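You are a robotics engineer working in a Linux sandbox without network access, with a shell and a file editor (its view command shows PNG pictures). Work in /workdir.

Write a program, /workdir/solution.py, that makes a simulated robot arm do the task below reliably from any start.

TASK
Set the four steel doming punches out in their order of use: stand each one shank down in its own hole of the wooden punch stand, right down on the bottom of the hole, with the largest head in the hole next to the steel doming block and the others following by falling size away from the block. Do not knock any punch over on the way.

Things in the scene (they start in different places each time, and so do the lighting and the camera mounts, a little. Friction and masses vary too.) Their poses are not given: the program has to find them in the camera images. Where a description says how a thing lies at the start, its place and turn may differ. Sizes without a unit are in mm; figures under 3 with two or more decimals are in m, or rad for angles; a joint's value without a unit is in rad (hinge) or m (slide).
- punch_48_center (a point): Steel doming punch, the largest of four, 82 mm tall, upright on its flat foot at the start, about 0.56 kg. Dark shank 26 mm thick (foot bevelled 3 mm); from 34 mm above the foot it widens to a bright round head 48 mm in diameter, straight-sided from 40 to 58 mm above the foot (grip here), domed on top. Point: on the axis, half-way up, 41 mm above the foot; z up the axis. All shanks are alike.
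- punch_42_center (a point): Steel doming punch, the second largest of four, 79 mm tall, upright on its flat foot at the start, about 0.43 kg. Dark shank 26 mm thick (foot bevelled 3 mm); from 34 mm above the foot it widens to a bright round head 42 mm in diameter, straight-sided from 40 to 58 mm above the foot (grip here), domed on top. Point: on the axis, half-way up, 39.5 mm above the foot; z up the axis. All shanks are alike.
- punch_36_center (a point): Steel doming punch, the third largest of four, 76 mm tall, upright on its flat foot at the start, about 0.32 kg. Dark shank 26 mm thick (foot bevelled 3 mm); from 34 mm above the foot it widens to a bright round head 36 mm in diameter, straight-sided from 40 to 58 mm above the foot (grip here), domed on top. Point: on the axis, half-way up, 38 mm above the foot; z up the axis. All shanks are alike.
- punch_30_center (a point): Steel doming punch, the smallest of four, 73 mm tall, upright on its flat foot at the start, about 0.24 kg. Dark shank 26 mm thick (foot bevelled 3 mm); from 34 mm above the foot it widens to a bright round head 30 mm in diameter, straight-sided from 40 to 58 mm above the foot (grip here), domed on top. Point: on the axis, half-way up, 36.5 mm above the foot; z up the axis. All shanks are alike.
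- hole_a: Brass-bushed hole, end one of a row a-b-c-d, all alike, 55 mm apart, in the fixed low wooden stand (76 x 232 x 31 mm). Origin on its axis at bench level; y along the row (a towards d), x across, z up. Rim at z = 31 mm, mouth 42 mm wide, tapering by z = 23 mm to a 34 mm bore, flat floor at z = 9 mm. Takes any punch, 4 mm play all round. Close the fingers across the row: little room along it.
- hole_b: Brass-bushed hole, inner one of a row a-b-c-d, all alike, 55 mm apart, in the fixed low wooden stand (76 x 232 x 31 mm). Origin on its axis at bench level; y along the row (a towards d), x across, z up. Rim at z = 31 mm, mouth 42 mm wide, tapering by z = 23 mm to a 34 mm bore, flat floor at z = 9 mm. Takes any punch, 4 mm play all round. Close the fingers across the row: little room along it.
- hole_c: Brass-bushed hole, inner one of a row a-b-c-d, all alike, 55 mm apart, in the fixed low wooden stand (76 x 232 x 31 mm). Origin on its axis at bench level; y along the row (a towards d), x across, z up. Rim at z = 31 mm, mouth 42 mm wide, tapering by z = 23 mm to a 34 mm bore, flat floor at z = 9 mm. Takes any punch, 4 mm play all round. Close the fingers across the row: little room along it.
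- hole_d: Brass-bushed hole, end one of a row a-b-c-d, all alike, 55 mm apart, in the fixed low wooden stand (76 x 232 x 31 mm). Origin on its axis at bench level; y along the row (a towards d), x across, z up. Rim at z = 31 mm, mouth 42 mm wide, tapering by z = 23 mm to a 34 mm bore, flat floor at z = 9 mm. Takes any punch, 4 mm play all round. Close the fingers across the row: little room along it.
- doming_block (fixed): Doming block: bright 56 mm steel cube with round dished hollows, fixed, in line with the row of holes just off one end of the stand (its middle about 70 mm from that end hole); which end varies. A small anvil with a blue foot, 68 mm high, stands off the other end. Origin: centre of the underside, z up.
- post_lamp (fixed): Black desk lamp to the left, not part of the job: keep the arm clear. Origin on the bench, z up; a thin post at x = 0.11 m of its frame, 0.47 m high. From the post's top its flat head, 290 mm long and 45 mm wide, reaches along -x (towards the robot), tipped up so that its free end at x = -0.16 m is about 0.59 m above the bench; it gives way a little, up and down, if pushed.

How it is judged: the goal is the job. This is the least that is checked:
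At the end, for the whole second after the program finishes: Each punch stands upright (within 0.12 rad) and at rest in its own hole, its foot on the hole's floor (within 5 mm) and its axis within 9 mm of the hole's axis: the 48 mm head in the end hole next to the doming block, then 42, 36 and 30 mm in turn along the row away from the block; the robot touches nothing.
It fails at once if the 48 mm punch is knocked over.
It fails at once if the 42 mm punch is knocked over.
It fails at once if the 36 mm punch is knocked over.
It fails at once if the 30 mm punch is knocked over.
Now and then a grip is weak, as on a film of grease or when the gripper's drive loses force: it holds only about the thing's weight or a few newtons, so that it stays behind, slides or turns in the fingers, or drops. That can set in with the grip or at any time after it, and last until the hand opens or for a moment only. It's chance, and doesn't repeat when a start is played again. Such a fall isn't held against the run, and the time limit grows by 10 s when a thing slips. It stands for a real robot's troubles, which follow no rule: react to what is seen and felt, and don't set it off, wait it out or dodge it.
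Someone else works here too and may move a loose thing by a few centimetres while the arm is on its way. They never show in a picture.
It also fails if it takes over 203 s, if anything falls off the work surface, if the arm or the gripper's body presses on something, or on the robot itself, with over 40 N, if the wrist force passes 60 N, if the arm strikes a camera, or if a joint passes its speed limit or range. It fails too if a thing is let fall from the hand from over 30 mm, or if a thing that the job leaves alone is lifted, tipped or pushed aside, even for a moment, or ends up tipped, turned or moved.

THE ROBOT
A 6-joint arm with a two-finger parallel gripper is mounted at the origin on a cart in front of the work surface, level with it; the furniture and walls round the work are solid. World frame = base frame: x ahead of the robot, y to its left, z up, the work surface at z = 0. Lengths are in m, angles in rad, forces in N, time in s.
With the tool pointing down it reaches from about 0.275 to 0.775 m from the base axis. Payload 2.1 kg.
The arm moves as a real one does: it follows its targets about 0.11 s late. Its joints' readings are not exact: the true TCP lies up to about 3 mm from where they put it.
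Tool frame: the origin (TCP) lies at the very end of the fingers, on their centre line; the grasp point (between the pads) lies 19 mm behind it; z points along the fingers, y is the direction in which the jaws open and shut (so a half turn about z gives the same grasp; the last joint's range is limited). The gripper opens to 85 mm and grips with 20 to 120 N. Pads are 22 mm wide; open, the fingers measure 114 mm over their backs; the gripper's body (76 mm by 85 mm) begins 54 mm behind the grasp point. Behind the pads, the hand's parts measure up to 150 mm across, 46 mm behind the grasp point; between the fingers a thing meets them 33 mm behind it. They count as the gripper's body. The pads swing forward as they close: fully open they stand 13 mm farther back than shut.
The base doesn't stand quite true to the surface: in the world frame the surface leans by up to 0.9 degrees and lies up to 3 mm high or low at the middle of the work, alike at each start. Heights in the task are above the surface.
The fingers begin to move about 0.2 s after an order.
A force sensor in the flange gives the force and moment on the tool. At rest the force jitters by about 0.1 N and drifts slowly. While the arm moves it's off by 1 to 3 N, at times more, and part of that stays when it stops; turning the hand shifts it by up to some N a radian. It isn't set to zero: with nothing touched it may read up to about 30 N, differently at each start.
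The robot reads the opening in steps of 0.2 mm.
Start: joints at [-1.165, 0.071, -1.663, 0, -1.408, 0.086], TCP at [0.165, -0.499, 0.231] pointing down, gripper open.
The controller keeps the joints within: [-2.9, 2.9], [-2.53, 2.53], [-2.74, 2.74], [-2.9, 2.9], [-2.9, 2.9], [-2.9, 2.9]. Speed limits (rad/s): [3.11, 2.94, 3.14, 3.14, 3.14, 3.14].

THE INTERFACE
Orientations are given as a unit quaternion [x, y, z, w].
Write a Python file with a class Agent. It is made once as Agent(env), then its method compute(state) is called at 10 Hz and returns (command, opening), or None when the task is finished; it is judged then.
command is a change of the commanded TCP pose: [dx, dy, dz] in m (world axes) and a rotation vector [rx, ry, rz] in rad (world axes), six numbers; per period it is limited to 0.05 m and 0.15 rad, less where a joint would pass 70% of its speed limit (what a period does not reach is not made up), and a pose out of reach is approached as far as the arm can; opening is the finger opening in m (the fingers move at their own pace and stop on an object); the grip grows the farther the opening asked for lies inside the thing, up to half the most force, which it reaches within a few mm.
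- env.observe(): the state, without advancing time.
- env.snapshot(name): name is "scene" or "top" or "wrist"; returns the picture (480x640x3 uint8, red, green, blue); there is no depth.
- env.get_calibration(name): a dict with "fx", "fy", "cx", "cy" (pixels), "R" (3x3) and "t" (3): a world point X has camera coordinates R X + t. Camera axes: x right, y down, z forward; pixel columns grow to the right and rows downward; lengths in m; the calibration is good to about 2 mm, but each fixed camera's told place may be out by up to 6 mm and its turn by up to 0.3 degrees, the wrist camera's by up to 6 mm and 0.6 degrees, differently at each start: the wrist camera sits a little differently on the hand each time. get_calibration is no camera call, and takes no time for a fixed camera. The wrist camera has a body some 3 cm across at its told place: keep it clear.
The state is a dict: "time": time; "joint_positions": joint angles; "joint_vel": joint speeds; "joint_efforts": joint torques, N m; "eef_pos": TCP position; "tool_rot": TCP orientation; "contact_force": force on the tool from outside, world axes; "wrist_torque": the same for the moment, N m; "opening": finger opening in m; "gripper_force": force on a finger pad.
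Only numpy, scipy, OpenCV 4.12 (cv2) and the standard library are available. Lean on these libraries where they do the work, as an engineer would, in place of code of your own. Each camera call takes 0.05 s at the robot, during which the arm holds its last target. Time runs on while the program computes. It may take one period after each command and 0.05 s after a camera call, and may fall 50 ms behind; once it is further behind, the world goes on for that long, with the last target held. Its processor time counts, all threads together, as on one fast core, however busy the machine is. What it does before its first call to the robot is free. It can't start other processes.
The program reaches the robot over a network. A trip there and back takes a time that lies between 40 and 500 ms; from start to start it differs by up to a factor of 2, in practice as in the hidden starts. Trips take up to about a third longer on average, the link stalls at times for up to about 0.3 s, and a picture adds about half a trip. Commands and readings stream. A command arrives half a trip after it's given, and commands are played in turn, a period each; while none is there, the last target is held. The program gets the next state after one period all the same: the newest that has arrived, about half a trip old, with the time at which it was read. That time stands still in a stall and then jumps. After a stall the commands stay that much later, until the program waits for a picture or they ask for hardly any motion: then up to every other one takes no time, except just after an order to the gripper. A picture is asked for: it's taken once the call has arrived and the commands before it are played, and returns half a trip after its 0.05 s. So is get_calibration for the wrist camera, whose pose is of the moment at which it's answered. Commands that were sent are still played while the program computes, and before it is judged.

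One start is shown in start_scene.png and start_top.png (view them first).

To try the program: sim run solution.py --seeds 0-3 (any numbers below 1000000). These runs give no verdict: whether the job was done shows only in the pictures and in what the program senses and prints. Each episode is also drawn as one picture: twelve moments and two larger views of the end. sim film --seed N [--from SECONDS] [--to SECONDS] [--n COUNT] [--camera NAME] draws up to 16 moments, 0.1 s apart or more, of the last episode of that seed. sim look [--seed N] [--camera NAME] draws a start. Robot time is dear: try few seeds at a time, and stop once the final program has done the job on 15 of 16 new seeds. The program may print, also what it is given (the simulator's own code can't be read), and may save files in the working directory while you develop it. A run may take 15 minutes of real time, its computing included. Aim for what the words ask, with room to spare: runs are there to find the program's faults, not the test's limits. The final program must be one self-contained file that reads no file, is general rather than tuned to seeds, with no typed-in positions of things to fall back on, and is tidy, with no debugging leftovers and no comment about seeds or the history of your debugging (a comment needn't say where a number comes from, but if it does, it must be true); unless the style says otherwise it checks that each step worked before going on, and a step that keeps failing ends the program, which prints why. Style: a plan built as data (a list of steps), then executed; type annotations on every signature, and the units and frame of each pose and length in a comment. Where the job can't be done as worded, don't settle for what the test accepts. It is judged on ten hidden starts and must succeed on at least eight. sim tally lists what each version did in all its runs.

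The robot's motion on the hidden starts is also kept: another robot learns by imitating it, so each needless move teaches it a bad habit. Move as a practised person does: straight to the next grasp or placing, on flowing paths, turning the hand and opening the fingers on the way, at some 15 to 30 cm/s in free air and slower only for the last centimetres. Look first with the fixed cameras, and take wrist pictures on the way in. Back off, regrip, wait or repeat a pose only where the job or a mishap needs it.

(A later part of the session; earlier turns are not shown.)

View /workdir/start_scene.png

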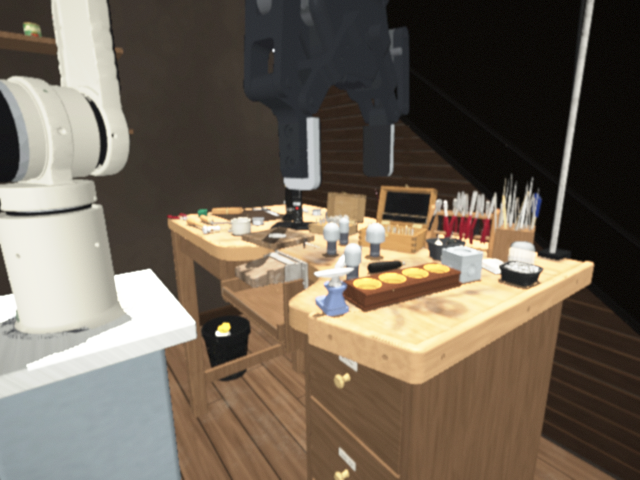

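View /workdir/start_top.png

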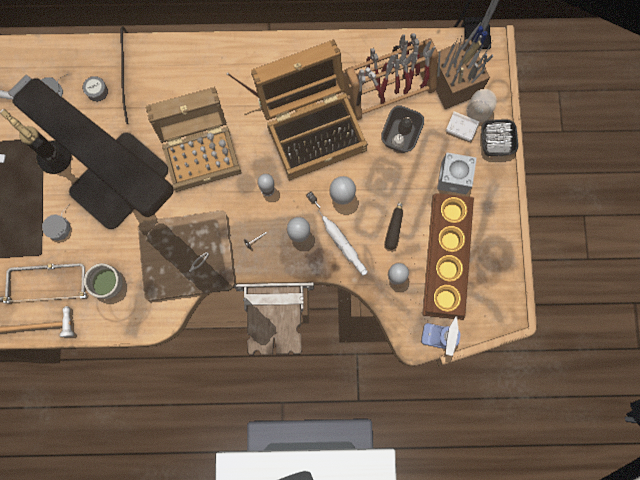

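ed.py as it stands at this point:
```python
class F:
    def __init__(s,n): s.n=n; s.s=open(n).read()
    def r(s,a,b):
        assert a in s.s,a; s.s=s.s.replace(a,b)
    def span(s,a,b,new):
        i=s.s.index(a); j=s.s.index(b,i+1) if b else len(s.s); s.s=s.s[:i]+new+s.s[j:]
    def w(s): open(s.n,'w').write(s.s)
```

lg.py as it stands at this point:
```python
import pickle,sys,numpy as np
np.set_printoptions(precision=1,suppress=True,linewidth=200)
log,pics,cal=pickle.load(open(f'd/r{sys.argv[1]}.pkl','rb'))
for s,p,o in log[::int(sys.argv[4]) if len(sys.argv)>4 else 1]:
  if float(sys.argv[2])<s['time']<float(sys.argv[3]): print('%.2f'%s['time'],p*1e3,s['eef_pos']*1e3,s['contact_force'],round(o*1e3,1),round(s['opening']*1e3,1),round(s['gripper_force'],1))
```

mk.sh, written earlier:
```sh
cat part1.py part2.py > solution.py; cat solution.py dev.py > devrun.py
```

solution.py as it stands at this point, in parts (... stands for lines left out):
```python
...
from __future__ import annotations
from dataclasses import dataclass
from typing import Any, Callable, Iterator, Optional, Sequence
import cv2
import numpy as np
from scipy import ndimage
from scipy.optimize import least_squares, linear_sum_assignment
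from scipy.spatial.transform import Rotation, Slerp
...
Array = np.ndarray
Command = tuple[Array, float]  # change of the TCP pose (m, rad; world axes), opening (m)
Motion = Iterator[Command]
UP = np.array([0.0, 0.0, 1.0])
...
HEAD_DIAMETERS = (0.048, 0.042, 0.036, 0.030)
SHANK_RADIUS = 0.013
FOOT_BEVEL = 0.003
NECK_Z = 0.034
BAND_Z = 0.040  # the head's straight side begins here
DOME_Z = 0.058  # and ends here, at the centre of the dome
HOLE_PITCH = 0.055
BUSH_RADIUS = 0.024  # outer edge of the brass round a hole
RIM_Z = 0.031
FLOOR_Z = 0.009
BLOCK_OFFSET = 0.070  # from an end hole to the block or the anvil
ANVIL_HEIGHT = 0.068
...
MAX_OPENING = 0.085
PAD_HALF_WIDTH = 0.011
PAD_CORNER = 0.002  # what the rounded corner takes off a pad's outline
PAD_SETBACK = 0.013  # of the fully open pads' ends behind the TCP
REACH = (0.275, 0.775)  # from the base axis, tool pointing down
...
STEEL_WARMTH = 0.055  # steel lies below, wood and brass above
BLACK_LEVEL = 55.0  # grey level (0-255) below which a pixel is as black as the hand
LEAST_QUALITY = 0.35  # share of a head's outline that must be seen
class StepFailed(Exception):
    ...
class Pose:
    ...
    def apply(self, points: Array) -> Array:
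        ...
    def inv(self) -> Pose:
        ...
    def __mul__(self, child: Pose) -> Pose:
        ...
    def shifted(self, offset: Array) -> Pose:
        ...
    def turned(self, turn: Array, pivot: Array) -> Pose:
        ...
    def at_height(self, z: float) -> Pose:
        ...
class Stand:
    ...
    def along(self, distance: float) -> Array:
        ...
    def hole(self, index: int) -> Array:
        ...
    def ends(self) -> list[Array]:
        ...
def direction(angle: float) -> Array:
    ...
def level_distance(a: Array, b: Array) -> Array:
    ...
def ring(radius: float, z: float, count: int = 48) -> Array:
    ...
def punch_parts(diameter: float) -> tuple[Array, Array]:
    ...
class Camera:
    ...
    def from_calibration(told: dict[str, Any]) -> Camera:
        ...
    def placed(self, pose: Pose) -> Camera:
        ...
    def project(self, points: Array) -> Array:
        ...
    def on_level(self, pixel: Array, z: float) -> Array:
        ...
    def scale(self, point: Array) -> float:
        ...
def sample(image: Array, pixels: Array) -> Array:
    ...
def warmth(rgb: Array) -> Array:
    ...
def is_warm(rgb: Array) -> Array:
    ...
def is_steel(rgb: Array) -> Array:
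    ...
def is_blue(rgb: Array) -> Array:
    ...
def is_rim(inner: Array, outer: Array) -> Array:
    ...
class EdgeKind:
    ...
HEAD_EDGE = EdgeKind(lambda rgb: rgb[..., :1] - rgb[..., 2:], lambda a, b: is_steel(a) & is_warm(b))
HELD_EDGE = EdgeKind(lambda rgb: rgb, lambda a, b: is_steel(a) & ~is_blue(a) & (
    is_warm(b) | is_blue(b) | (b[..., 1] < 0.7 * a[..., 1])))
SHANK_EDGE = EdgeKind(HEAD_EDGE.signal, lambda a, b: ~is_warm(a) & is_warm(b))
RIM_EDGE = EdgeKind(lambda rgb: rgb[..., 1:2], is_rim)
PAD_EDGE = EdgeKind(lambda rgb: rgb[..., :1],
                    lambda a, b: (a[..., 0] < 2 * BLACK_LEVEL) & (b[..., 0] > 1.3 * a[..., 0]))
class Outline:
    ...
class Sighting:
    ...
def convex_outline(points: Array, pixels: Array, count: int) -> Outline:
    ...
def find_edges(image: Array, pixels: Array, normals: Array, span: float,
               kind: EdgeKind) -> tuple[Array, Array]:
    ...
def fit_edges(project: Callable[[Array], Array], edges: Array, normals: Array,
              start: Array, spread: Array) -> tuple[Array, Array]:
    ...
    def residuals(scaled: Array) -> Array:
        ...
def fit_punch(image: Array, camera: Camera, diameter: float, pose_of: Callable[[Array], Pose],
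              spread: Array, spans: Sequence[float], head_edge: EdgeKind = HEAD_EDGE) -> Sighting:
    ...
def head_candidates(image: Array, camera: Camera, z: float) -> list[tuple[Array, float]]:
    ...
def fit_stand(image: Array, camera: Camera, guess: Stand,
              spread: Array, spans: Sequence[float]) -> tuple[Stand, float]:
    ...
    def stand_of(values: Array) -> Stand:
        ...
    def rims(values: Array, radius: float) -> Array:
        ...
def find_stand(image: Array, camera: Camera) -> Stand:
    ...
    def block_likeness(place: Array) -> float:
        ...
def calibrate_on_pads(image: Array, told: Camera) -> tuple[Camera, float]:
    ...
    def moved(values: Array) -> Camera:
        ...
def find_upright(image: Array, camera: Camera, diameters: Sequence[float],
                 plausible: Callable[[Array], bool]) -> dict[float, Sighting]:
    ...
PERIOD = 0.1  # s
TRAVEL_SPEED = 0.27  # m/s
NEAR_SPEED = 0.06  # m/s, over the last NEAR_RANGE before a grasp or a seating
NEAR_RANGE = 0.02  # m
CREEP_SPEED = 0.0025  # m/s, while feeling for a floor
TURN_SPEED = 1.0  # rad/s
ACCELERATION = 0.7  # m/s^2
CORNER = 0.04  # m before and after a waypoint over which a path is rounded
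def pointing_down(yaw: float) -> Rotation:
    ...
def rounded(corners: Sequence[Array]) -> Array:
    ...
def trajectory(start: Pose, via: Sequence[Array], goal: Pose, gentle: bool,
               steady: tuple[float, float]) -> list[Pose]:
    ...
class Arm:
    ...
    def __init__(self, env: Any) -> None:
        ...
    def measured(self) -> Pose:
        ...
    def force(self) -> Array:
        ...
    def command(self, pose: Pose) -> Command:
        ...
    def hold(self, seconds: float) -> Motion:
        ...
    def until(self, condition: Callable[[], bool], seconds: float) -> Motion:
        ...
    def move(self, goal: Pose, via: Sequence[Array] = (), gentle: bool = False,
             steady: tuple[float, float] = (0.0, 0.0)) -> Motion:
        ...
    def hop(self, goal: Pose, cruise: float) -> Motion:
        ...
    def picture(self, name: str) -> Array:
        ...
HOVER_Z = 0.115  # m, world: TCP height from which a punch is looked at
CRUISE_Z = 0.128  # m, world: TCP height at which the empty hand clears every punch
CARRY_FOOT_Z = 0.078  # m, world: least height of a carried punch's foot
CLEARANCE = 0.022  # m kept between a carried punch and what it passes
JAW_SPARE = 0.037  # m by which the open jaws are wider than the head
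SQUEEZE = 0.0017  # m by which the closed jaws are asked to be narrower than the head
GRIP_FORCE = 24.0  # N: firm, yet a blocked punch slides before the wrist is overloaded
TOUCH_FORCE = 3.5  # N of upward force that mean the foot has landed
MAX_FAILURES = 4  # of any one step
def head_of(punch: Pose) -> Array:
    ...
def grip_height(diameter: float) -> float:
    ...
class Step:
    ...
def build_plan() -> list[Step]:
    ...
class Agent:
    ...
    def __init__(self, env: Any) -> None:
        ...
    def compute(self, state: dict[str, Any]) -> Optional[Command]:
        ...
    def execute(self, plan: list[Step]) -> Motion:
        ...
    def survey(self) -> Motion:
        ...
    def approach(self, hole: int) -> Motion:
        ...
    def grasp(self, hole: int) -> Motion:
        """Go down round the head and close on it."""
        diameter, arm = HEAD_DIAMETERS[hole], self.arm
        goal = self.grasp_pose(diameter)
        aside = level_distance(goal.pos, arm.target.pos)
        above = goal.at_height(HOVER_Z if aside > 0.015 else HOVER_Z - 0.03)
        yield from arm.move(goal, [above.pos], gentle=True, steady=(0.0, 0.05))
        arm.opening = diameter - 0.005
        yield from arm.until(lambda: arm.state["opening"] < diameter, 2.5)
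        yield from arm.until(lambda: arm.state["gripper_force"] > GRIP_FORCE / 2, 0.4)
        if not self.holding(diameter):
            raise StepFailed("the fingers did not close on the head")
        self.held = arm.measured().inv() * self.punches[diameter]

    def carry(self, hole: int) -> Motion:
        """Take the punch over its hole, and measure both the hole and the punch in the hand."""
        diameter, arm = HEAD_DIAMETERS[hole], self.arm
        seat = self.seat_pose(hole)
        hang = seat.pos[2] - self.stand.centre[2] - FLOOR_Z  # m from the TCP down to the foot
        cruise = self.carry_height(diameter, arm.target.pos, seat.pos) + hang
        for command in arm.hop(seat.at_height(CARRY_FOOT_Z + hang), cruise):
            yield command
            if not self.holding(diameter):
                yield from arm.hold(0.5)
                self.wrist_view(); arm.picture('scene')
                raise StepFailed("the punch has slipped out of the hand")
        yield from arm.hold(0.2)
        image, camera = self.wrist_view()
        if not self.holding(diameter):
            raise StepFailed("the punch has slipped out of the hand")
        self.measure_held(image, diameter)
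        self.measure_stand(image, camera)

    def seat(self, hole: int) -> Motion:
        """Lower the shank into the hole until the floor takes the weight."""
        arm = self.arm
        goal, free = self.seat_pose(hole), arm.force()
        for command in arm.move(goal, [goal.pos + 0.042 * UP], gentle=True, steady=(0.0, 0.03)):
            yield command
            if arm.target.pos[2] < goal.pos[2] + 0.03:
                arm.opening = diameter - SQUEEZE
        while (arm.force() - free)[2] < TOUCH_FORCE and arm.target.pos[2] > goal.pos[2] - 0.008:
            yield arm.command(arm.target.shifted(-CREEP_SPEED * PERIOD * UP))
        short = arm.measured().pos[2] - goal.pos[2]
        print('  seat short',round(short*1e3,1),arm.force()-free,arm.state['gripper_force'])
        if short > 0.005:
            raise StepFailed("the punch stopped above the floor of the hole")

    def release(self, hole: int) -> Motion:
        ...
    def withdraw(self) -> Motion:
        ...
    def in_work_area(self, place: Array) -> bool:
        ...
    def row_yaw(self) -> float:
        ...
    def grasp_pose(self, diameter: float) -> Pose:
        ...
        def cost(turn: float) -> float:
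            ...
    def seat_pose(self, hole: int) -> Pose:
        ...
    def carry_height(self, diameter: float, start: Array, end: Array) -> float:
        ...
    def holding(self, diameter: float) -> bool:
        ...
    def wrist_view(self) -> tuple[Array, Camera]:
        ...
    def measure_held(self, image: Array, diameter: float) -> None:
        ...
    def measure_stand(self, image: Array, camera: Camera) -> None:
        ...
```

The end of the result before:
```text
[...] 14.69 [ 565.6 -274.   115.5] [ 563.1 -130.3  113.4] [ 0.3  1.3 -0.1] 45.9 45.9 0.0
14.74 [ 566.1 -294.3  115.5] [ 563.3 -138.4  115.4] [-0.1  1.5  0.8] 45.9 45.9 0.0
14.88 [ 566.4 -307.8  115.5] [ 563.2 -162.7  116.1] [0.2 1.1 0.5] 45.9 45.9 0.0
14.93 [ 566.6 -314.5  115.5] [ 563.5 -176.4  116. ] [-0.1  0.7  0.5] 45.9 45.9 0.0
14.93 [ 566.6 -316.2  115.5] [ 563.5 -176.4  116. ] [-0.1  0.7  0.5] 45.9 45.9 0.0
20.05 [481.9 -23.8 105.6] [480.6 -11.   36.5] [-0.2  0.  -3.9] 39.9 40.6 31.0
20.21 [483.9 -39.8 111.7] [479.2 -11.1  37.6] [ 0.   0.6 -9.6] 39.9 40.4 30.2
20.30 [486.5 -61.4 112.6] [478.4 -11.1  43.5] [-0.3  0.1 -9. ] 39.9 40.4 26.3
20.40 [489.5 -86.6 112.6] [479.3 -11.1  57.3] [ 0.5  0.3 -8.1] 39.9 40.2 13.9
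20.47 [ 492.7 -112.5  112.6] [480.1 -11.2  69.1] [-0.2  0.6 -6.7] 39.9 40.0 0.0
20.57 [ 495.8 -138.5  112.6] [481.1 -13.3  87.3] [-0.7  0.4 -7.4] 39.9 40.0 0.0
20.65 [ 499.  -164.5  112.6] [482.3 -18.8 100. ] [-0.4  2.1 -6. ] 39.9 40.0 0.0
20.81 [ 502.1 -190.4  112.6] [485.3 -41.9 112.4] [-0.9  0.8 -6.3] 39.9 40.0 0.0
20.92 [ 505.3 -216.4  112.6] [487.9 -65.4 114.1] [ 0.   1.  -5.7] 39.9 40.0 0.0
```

```bash
cd /workdir; python - <<'E'
from ed import F
f=F('part2.py')
f.r('''        arm = self.arm
        goal, free''','''        diameter, arm = HEAD_DIAMETERS[hole], self.arm
        goal, free''')
f.w()
E
cat > chk.py <<'E'
import symtable,builtins,solution,re,ast
src=open('solution.py').read(); bad=[]
def walk(t):
    for s in t.get_symbols():
        if s.is_global() and s.is_referenced() and not hasattr(solution,s.get_name()) and not hasattr(builtins,s.get_name()): bad.append(s.get_name())
    for c in t.get_children(): walk(c)
walk(symtable.symtable(src,'s','exec'))
for a in set(re.findall(r'(?:self|arm)\.(\w+)',src)):
    if not re.search(rf'def {a}\(|self\.{a}\b[^=\n]* = |^    {a}:',src,re.M): bad.append(a)
for n in re.findall(r'^\s*def (\w+)|^([A-Z_]+) =',src,re.M):
    n=n[0] or n[1]
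    if len(re.findall(rf'\b{n}\b',src))<2 and n[0]!='_' and n!='compute': print('unused',n)
assert not bad,bad
E
echo 'python chk.py' >> mk.sh; sh mk.sh && sim run devrun.py --seeds 4-7 | grep -v drawn
```

```text
seed 4: ran (49.23 s, 0.39 s of it while the program computed)
  peaks (forces smoothed over 0.04 s; joint_speed as a share of its limit): {'wrist_N': 23.19, 'joint_speed': 0.2}
  printed:
    id 247054
      up 36:[ 619.3 -178.6    0. ] 0.81 42:[576.7  90.3  -0. ] 0.96 48:[526.5  25.3  -0. ] 0.97 30:[ 429.3 -176.8    0. ] 0.80
      up 42:[580.4  89.2  -0.3] 0.92 48:[529.8  23.2   1.5] 0.96
      q 0.91 0.91 swing 0.004  held [-0.3 -0.3 37.6] [-0.3 -0.  37.9] stand [ 522.7 -292.8    3.3] 2.961 q0.96
      seat short 1.0 [-0.7  2.8 14.6] 30.592131860903464
      up 42:[579.6  88.4   0. ] 0.97
      q 0.82 0.79 swing -0.028  held [-0.5 -0.1 34.7] [ 0.7  0.  37.1] stand [ 522.3 -292.4    4.8] 2.961 q0.96
      seat short -0.2 [-1.5  0.4  6. ] 33.06521590791817
      up 36:[ 622.7 -180.7    0.4] 0.86
      q 0.82 0.81 swing -0.025  held [-0.4 -0.2 32.6] [ 0.7 -0.  31.5] stand [ 522.5 -292.2    3.8] 2.962 q0.96
      seat short 1.2 [-0.7  3.1 20.5] 48.93425611197017
      up 30:[ 431.6 -178.9    1.4] 0.87
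      q 0.72 0.71 swing -0.023  held [-0.4 -0.2 32.5] [ 0.8  0.  31.3] stand [ 522.4 -291.8    3.9] 2.961 q0.96
      seat short 1.1 [-2.1  2.5 16.6] 51.001590583473444
    All four punches stand in their holes.
seed 5: ran (49.17 s, 0.28 s of it while the program computed)
  peaks (forces smoothed over 0.04 s; joint_speed as a share of its limit): {'wrist_N': 35.7, 'joint_speed': 0.19}
  printed:
    id 250341
      up 36:[602.9  47.7   0. ] 0.84 42:[ 552.  -123.2   -0. ] 0.95 30:[499.5  30.3   0. ] 0.76 48:[ 402. -164.   -0.] 0.96
      up 48:[ 399.7 -164.2    2.1] 0.72
      q 0.64 0.64 swing 0.002  held [-0.6 -0.4 37.8] [ 0.2 -0.1 36.5] stand [ 515.9 -278.4    3.3] 6.150 q0.97
      seat short 2.1 [-2.1  3.8 36.5] 39.33957615416148
      up 42:[ 549.9 -123.7    0.2] 0.96
      q 0.62 0.62 swing -0.026  held [-0.5 -0.4 34.7] [ 0.5 -0.1 32.9] stand [ 515.7 -278.8    2.9] 6.151 q0.97
      seat short 2.1 [-3.   3.3 22. ] 40.762262446805835
      up 36:[601.4  47.   -1.4] 0.82
      q 0.65 0.65 swing -0.027  held [-0.4 -0.3 32.6] [ 0.5 -0.1 30.7] stand [ 515.5 -279.2    2.6] 6.150 q0.97
      seat short 1.9 [-1.   1.   6.7] 51.5697435621405
      up 30:[496.9  29.2  -1.2] 0.75
      q 0.66 0.65 swing -0.024  held [-0.4 -0.1 32.5] [ 0.9  0.  30.1] stand [ 515.8 -279.5    3.6] 6.151 q0.97
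      seat short 0.4 [-0.1  0.1  5.8] 51.19444800540805
    All four punches stand in their holes.
seed 6: ran (44.39 s, 0.38 s of it while the program computed)
  peaks (forces smoothed over 0.04 s; joint_speed as a share of its limit): {'wrist_N': 31.09, 'joint_speed': 0.26}
  printed:
    id 527552
      up 36:[ 640.9 -115.4    0. ] 0.82 48:[591.2  85.6  -0. ] 0.99 42:[521.6  17.4   0. ] 0.99 30:[ 466.5 -173.2    0. ] 0.77
      up 48:[587.7  85.2   0.3] 0.93
      q 0.69 0.70 swing -0.022  held [-0.6 -0.3 37.8] [ 0.1 -0.  37.4] stand [ 502.  -299.     2.9] 6.168 q0.95
      seat short 2.8 [ 0.4  2.6 30.4] 39.206903312006034
      up 42:[517.2  17.5   1.3] 0.95
      q 0.66 0.65 swing -0.025  held [-0.5 -0.3 34.7] [ 0.5 -0.  34.3] stand [ 501.9 -299.3    2.6] 6.168 q0.95
      seat short 2.9 [ 0.2 -0.1  6.1] 40.792658235586714
      up 36:[ 635.1 -114.9   -0.1] 0.81
      q 0.73 0.70 swing -0.025  held [-0.4 -0.2 32.6] [ 1.   0.  31.1] stand [ 501.9 -299.6    2.8] 6.170 q0.95
      seat short 2.2 [-2.   1.7 22.1] 49.59346862509847
      up 30:[ 460.5 -171.1    0.7] 0.73
      q 0.70 0.68 swing -0.022  held [-0.3 -0.3 32.5] [ 1.3  0.  30.5] stand [ 502.2 -300.2    3.3] 6.168 q0.95
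      seat short 1.1 [-1.7  2.1 15.4] 53.33583779283799
    All four punches stand in their holes.
seed 7: ran (48.05 s, 0.44 s of it while the program computed)
  peaks (forces smoothed over 0.04 s; joint_speed as a share of its limit): {'wrist_N': 26.7, 'joint_speed': 0.21}
  printed:
    id 478293
      up 30:[ 645.3 -170.1    0. ] 0.74 48:[ 565.4 -129.7    0. ] 0.94 36:[525.3  39.7   0. ] 0.86 42:[492.4 -29.    0. ] 0.84
      up 30:[ 640.  -171.5    0.3] 0.88 48:[ 559.2 -131.     0.7] 0.95
      q 0.85 0.86 swing -0.004  held [-0.6 -0.4 37.8] [ 0.8 -0.2 38.6] stand [ 506.2 -275.8    4.1] 2.996 q0.95
      seat short 0.2 [0.8 0.2 4.8] 26.836693596560508
      up 36:[519.7  37.7   0.8] 0.76 42:[486.8 -31.3   1.5] 0.70
      q 0.83 0.84 swing -0.029  held [-0.3 -0.3 34.5] [ 0.8 -0.2 34.4] stand [ 506.2 -275.2    3.9] 2.996 q0.95
      seat short 0.6 [-0.1  1.3 13.1] 40.474688017275184
      up 36:[520.3  37.5   0.3] 0.80
      q 0.79 0.77 swing -0.025  held [-0.4 -0.1 32.5] [ 0.6 -0.2 31.7] stand [ 506.4 -274.7    3.8] 2.998 q0.95
      seat short 1.1 [-0.9  1.1 19. ] 50.42994431940315
      up 30:[ 638.7 -172.     0.1] 0.73
      q 0.75 0.74 swing -0.023  held [-0.3 -0.2 32.5] [ 0.3 -0.2 31.8] stand [ 506.1 -274.2    3.9] 2.996 q0.95
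      seat short 1.1 [-2.2  2.1 18.2] 51.3017022726126
    All four punches stand in their holes.
4 run
```

```bash
cd /workdir; ls -t pics | head -4; cp pics/$(ls -t pics | grep '_5.png' | head -1) m1.png; python lg.py 250341 38 49
```

View /workdir/m1.png

```text
film_20_7.png
film_20_6.png
film_20_5.png
film_20_4.png
38.09 [496.9  29.2  30.8] [496.1  28.9  52.6] [-1.2 -7.3 -1.5] 25.0 67.0 0.0
38.17 [496.9  29.2  30.8] [496.5  29.   47.8] [-0.8 -7.2 -1. ] 25.0 67.0 0.0
38.27 [496.9  29.2  30.8] [497.1  29.1  42.8] [-0.8 -8.2 -0.7] 25.0 67.0 0.0
38.37 [496.9  29.2  30.8] [497.2  29.1  37.7] [-0.3 -7.6 -0.9] 25.0 67.0 0.0
38.41 [496.9  29.2  30.8] [497.1  29.1  35.7] [ 0.2 -7.4 -1.3] 25.0 67.0 0.0
38.51 [496.9  29.2  30.8] [496.8  29.   32.2] [-0.4 -7.4 -0.9] 25.0 67.0 0.0
38.61 [496.9  29.2  30.8] [496.9  29.   31.2] [-0.6 -8.2 -1.3] 25.0 67.0 0.0
38.79 [496.9  29.2  30.8] [497.1  29.1  31.2] [-1.1 -7.7 -1. ] 25.0 51.4 0.0
38.86 [496.9  29.2  30.8] [497.1  29.1  31.2] [-0.9 -8.  -1. ] 25.0 41.4 0.0
38.96 [496.9  29.2  32.5] [497.2  29.1  31.3] [-2.  -6.6 13.5] 25.0 28.4 58.3
39.06 [496.9  29.2  39.3] [497.2  29.1  31.4] [-2.8 -7.   9.4] 25.0 28.4 58.3
39.18 [496.9  29.2  52.8] [497.2  29.1  31.4] [-2.7 -6.6  9.6] 25.0 28.4 58.3
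39.28 [496.9  29.2  71.7] [497.2  29.1  31.4] [-2.7 -7.2  9.4] 25.0 28.4 58.3
39.35 [498.1  25.4  90.1] [497.2  29.1  31.4] [-2.6 -6.8  9.5] 25.0 28.4 58.3
39.45 [501.5  14.8 102.7] [497.2  29.1  31.4] [-2.5 -6.7  9.4] 25.0 28.4 58.3
39.55 [506.7  -2.  108.1] [497.2  29.1  31.4] [-2.4 -6.7  9.6] 25.0 28.4 58.3
39.64 [513.6 -23.9 108.5] [497.2  29.1  31.4] [-2.3 -7.1  4.8] 25.0 28.4 58.6
39.74 [521.5 -48.7 108.5] [496.3  28.9  32.3] [-1.5 -7.2 -3.7] 25.0 28.2 59.2
39.89 [529.5 -74.1 108.5] [495.4  28.8  43.7] [-0.6 -7.7 -4.3] 25.0 28.2 59.2
39.99 [537.4 -99.4 108.5] [496.3  28.9  60.2] [-0.9 -7.2 -2.7] 25.0 28.2 59.2
40.04 [ 545.4 -124.7  108.5] [496.9  28.5  69.7] [-1.6 -7.  -3.3] 25.0 28.2 59.2
40.12 [ 553.4 -150.   108.5] [498.4  26.1  85.3] [-0.4 -6.2 -3.4] 25.0 28.2 59.2
40.23 [ 561.4 -175.4  108.5] [501.6  18.7  99.7] [-0.8 -7.8 -1.5] 25.0 28.2 59.2
40.32 [ 569.4 -200.7  108.5] [502.9  12.7 104.2] [-0.4 -5.9 -3.1] 25.0 28.2 59.2
40.42 [ 577.3 -226.   108.5] [506.7  -0.6 107.6] [-1.2 -7.2 -2.4] 25.0 28.2 59.2
40.52 [ 584.9 -250.   108.5] [513.5 -21.5 109.2] [-0.8 -6.6 -2.3] 25.0 28.2 59.2
40.68 [ 591.  -269.3  108.5] [526.  -62.9 108.9] [ 0.6 -6.1 -2.6] 25.0 28.2 59.2
40.76 [ 595.  -282.2  108.5] [531.9 -82.  108.8] [ 0.4 -7.5 -2.7] 25.0 28.2 59.2
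40.83 [ 597.1 -288.7  108.5] [537.1 -98.9 108.8] [-0.8 -7.3 -1.7] 25.0 28.2 59.2
40.92 [ 597.6 -290.3  108.5] [ 545.1 -124.3  108.8] [-0.5 -7.1 -2.6] 25.0 28.2 59.2
41.02 [ 597.6 -290.3  108.5] [ 553.  -149.7  108.7] [-1.1 -8.  -3.6] 25.0 28.2 59.2
41.12 [ 597.6 -290.3  108.5] [ 560.9 -175.   108.7] [-0.8 -6.8 -2.4] 25.0 28.2 59.2
41.23 [ 597.5 -290.3  107. ] [ 568.9 -200.4  108.7] [-1.4 -7.9 -4. ] 25.0 28.2 59.2
42.09 [ 597.3 -290.3  101.2] [ 597.6 -290.3  109.1] [-1.  -7.1 -3.5] 25.0 28.2 59.2
42.34 [ 597.  -290.3   89.4] [ 597.7 -290.4  109.1] [-1.2 -7.2 -3.5] 25.0 28.2 59.2
42.47 [ 596.8 -290.3   75.2] [ 597.7 -290.4  108.9] [-1.2 -7.4 -3.5] 25.0 28.2 59.2
42.57 [ 596.7 -290.3   64.2] [ 597.7 -290.4  108.8] [-1.2 -7.7 -3.4] 25.0 28.2 59.2
42.67 [ 596.7 -290.3   57.4] [ 597.7 -290.4  108.8] [-1.3 -7.6 -3.3] 28.3 28.2 59.2
42.76 [ 596.7 -290.3   51.9] [ 597.7 -290.4  108.7] [-1.3 -7.3 -3.1] 28.3 28.2 59.2
42.86 [ 596.7 -290.3   46.4] [ 597.8 -290.4  108.3] [-1.6 -7.1 -3.3] 28.3 28.2 59.2
42.96 [ 596.7 -290.3   42.2] [ 598.4 -290.6  104.7] [-1.1 -6.9 -2.1] 28.3 28.2 59.2
43.06 [ 596.7 -290.3   40.7] [ 597.9 -290.6   95.3] [-0.1 -6.9 -2.5] 28.3 28.2 59.2
43.16 [ 596.7 -290.3   40.5] [ 597.1 -290.4   81.6] [-0.8 -7.7 -3.5] 28.3 28.2 59.2
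43.26 [ 596.7 -290.3   40.2] [ 596.3 -290.2   68.6] [-0.7 -7.4 -3.2] 28.3 28.2 59.2
43.36 [ 596.7 -290.3   40. ] [ 596.2 -290.2   59.8] [-0.6 -7.1 -2.8] 28.3 28.2 59.2
43.48 [ 596.7 -290.3   39.7] [ 596.7 -290.4   53.5] [-0.6 -7.6 -2.5] 28.3 28.4 50.8
43.58 [ 596.7 -290.3   39.5] [ 596.9 -290.5   48.5] [-0.7 -7.1 -2.6] 28.3 28.4 50.7
43.62 [ 596.7 -290.3   39.2] [ 596.9 -290.5   46.5] [-0.5 -7.8 -2.9] 28.3 28.4 50.7
43.69 [ 596.7 -290.3   39. ] [ 596.7 -290.4   43.3] [-0.5 -8.4 -3. ] 28.3 28.4 50.7
43.79 [ 596.7 -290.3   38.7] [ 596.6 -290.4   41.2] [-0.5 -7.4 -3. ] 28.3 28.4 50.7
43.98 [ 596.7 -290.3   40.6] [ 597.  -290.5   41.1] [-1.4 -7.1  2.7] 67.0 28.4 51.2
44.08 [ 596.7 -290.3   40.6] [ 597.1 -290.6   41.1] [-1.7 -7.2  3.1] 67.0 28.4 51.2
44.17 [ 596.7 -290.3   40.6] [ 597.2 -290.6   41.1] [-2.1 -7.   5.3] 67.0 28.4 51.4
44.27 [ 596.7 -290.3   40.6] [ 597.2 -290.6   41.1] [-2.  -6.9  7.6] 67.0 28.4 51.6
44.38 [ 596.7 -290.3   40.6] [ 597.3 -290.7   41. ] [-2.5 -6.6 10.7] 67.0 28.4 51.8
44.48 [ 596.7 -290.3   40.6] [ 597.4 -290.7   41. ] [-3.2 -6.5 13.2] 67.0 28.4 51.9
44.58 [ 596.7 -290.3   40.6] [ 597.5 -290.7   41. ] [-3.1 -6.3 14.8] 67.0 28.4 52.1
44.67 [ 596.7 -290.3   40.6] [ 597.5 -290.8   41. ] [-3.3 -6.3 14.8] 67.0 28.4 52.1
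44.77 [ 596.7 -290.3   40.6] [ 597.3 -290.7   40.9] [-0.7 -8.2 -0.4] 67.0 29.8 4.4
44.83 [ 596.7 -290.3   42. ] [ 597.2 -290.6   40.8] [-0.5 -7.9 -0.4] 67.0 39.4 0.0
44.93 [ 596.7 -290.3   47.4] [ 597.1 -290.6   40.8] [-0.6 -7.3 -0.9] 67.0 54.2 0.0
45.03 [ 596.7 -290.3   58.4] [ 596.9 -290.5   40.8] [-0.6 -7.6 -1. ] 67.0 66.6 0.0
45.12 [ 596.7 -290.3   74.8] [ 596.9 -290.5   40.8] [-0.7 -7.4 -0.7] 67.0 67.0 0.0
45.22 [ 596.7 -290.3   93.9] [ 596.9 -290.5   40.8] [-0.9 -7.5 -0.5] 67.0 67.0 0.0
45.28 [ 596.7 -290.3  110.3] [ 596.8 -290.5   40.8] [-0.6 -7.4 -0.9] 67.0 67.0 0.0
45.29 [ 596.7 -290.3  121.2] [ 596.8 -290.5   40.8] [-0.5 -7.3 -1. ] 67.0 67.0 0.0
45.39 [ 596.7 -290.3  126.6] [ 596.8 -290.4   40.8] [-1.1 -7.1 -0.6] 67.0 67.0 0.0
45.49 [ 596.7 -290.3  128. ] [ 596.7 -290.4   40.8] [-0.3 -7.5 -0.8] 67.0 67.0 0.0
45.70 [ 596.7 -290.3  128. ] [ 595.7 -290.    44.5] [-0.3 -8.2 -1.7] 67.0 67.0 0.0
45.88 [ 596.7 -290.3  128. ] [ 595.8 -290.    52.5] [-0.2 -7.1 -1.5] 67.0 67.0 0.0
45.98 [ 596.7 -290.3  128. ] [ 596.1 -290.1   65.8] [-0.6 -6.6 -2.2] 67.0 67.0 0.0
```

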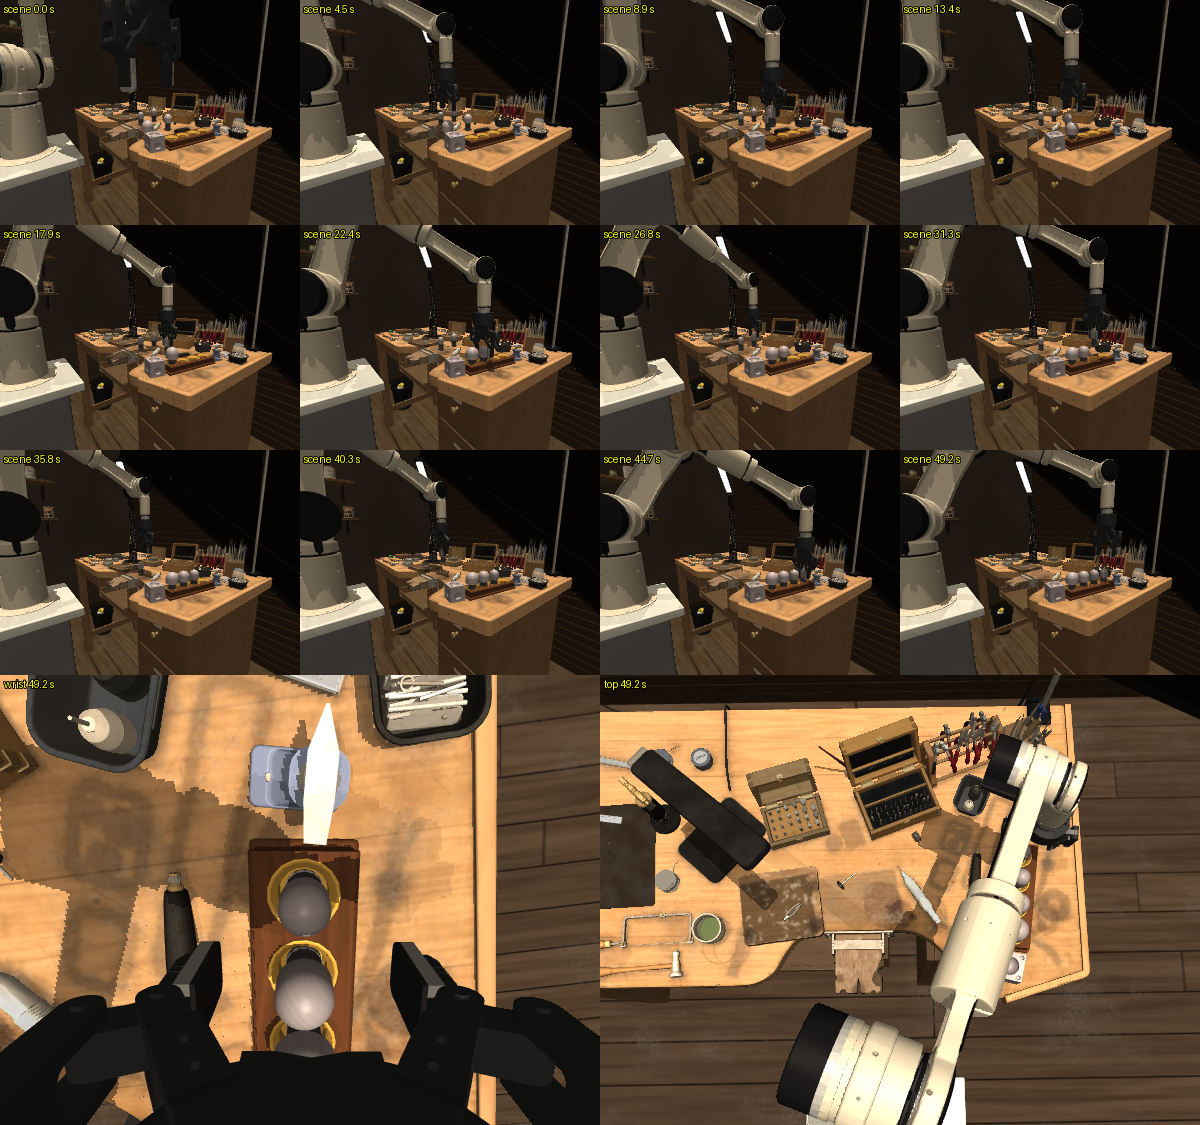

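```bash
cd /workdir; cat devrun.py > droptest.py; cat >> droptest.py <<'E'
def build_plan():
    return [Step("survey")]+[Step(a,h) for h in range(4) for a in ("approach","grasp","drop")]+[Step("fin")]
_B=Agent
class Agent(_B):
    def drop(s,h):
        a=s.arm; seat=s.seat_pose(h); d=HEAD_DIAMETERS[h]
        for i,c in enumerate(a.hop(seat.at_height(.113),s.carry_height(d,a.target.pos,seat.pos)+.035)):
            yield c
            if i==[2,5,3,6][(h+s.id)%4]: a.opening=d-.0003
        yield from a.hold(.3); a.picture('scene')
    def fin(s):
        yield from s.arm.hop(Pose(np.array([.2,-.48,.2]),pointing_down(-.5)),.2); s.arm.picture('top')
E
sim run droptest.py --seeds 9-10 | grep -v "  up"; python -c "
import pickle,cv2,numpy as np
L=[]
for i in (204858,381033):
  log,pics,cal=pickle.load(open(f'd/r{i}.pkl','rb'))
  T=[p[1][:,:,::-1] for p in pics if p[0]!='wrist']; L+=[T[0],T[-2],T[-1]]
cv2.imwrite('m1.png',np.vstack([np.hstack(L[i:i+3]) for i in (0,3)]))"
cat > kin.py <<'E'
import pickle,glob,numpy as np,itertools
from scipy.spatial.transform import Rotation as R
np.set_printoptions(precision=4,suppress=True)
S=[s for f in glob.glob('d/r*.pkl')+['d/p2.pkl'] for s,_,_ in pickle.load(open(f,'rb'))[0][::5]]
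Q=np.array([s['joint_positions'] for s in S]);P=np.array([s['eef_pos'] for s in S]);O=R.from_quat([s['tool_rot'] for s in S])
print(Q.min(0),Q.max(0))
r=np.hypot(P[:,0],P[:,1]);print('lat',np.std(r*np.sin(np.arctan2(P[:,1],P[:,0])-Q[:,0])))
a=Q[:,1];b=Q[:,1]-Q[:,2];z=0*a
A=np.r_[np.c_[z+1,z,np.sin(a),np.cos(a),np.sin(b),np.cos(b)],np.c_[z,z+1,np.cos(a),-np.sin(a),np.cos(b),-np.sin(b)]]
x,res,_,_=np.linalg.lstsq(A,np.r_[r,P[:,2]]);print(x,np.sqrt(res/len(A)))
c=b-Q[:,4];A=np.c_[A,np.r_[np.sin(c),np.cos(c)]];x,res,_,_=np.linalg.lstsq(A,np.r_[r,P[:,2]]);print(x,np.sqrt(res/len(A)))
for s4,s6,o in itertools.product((1,-1),(1,-1),(0,np.pi)):
    M=R.from_euler('ZY',np.c_[Q[:,0],b])*R.from_euler('ZYZ',np.c_[s4*Q[:,3],-Q[:,4],s6*Q[:,5]+o]);print(s4,s6,o,(M.inv()*O).magnitude().max())
E
python kin.py
```

View /workdir/m1.png

```text
seed 9: ran (37.08 s, 0.53 s of it while the program computed)
  peaks (forces smoothed over 0.04 s; joint_speed as a share of its limit): {'wrist_N': 12.55, 'joint_speed': 0.17}; upsets: ['punch_48 was moved 22 mm at 3.4 s']
  printed:
    id 204858
    All four punches stand in their holes.
seed 10: ran (36.37 s, 0.47 s of it while the program computed)
  peaks (forces smoothed over 0.04 s; joint_speed as a share of its limit): {'wrist_N': 15.61, 'joint_speed': 0.27}
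  printed:
    id 381033
    All four punches stand in their holes.
seed 9 drawn, picture: /workdir/pics/film_22_9.png
seed 10 drawn, picture: /workdir/pics/film_22_10.png
2 run
[-1.1655 -0.2309 -2.1287 -0.0012 -1.4146 -1.9785] [ 0.2661  0.65   -1.1997  0.0014 -0.988   1.0135]
lat 9.272171284083639e-05
[ 0.0023 -0.0313  0.3453  0.0003  0.5052 -0.0002] [0.0004]
[ 0.002   0.2894  0.3453  0.0003  0.505  -0.0005  0.3211] [0.]
1 1 0 3.1415926520712127
1 1 3.141592653589793 1.5185813230902918e-09
1 -1 0 3.1391213336241597
1 -1 3.141592653589793 2.967624386453915
-1 1 0 3.141592135889295
-1 1 3.141592653589793 0.0028041378152461
-1 -1 0 3.1391744276010636
-1 -1 3.141592653589793 2.9679463734150944
```

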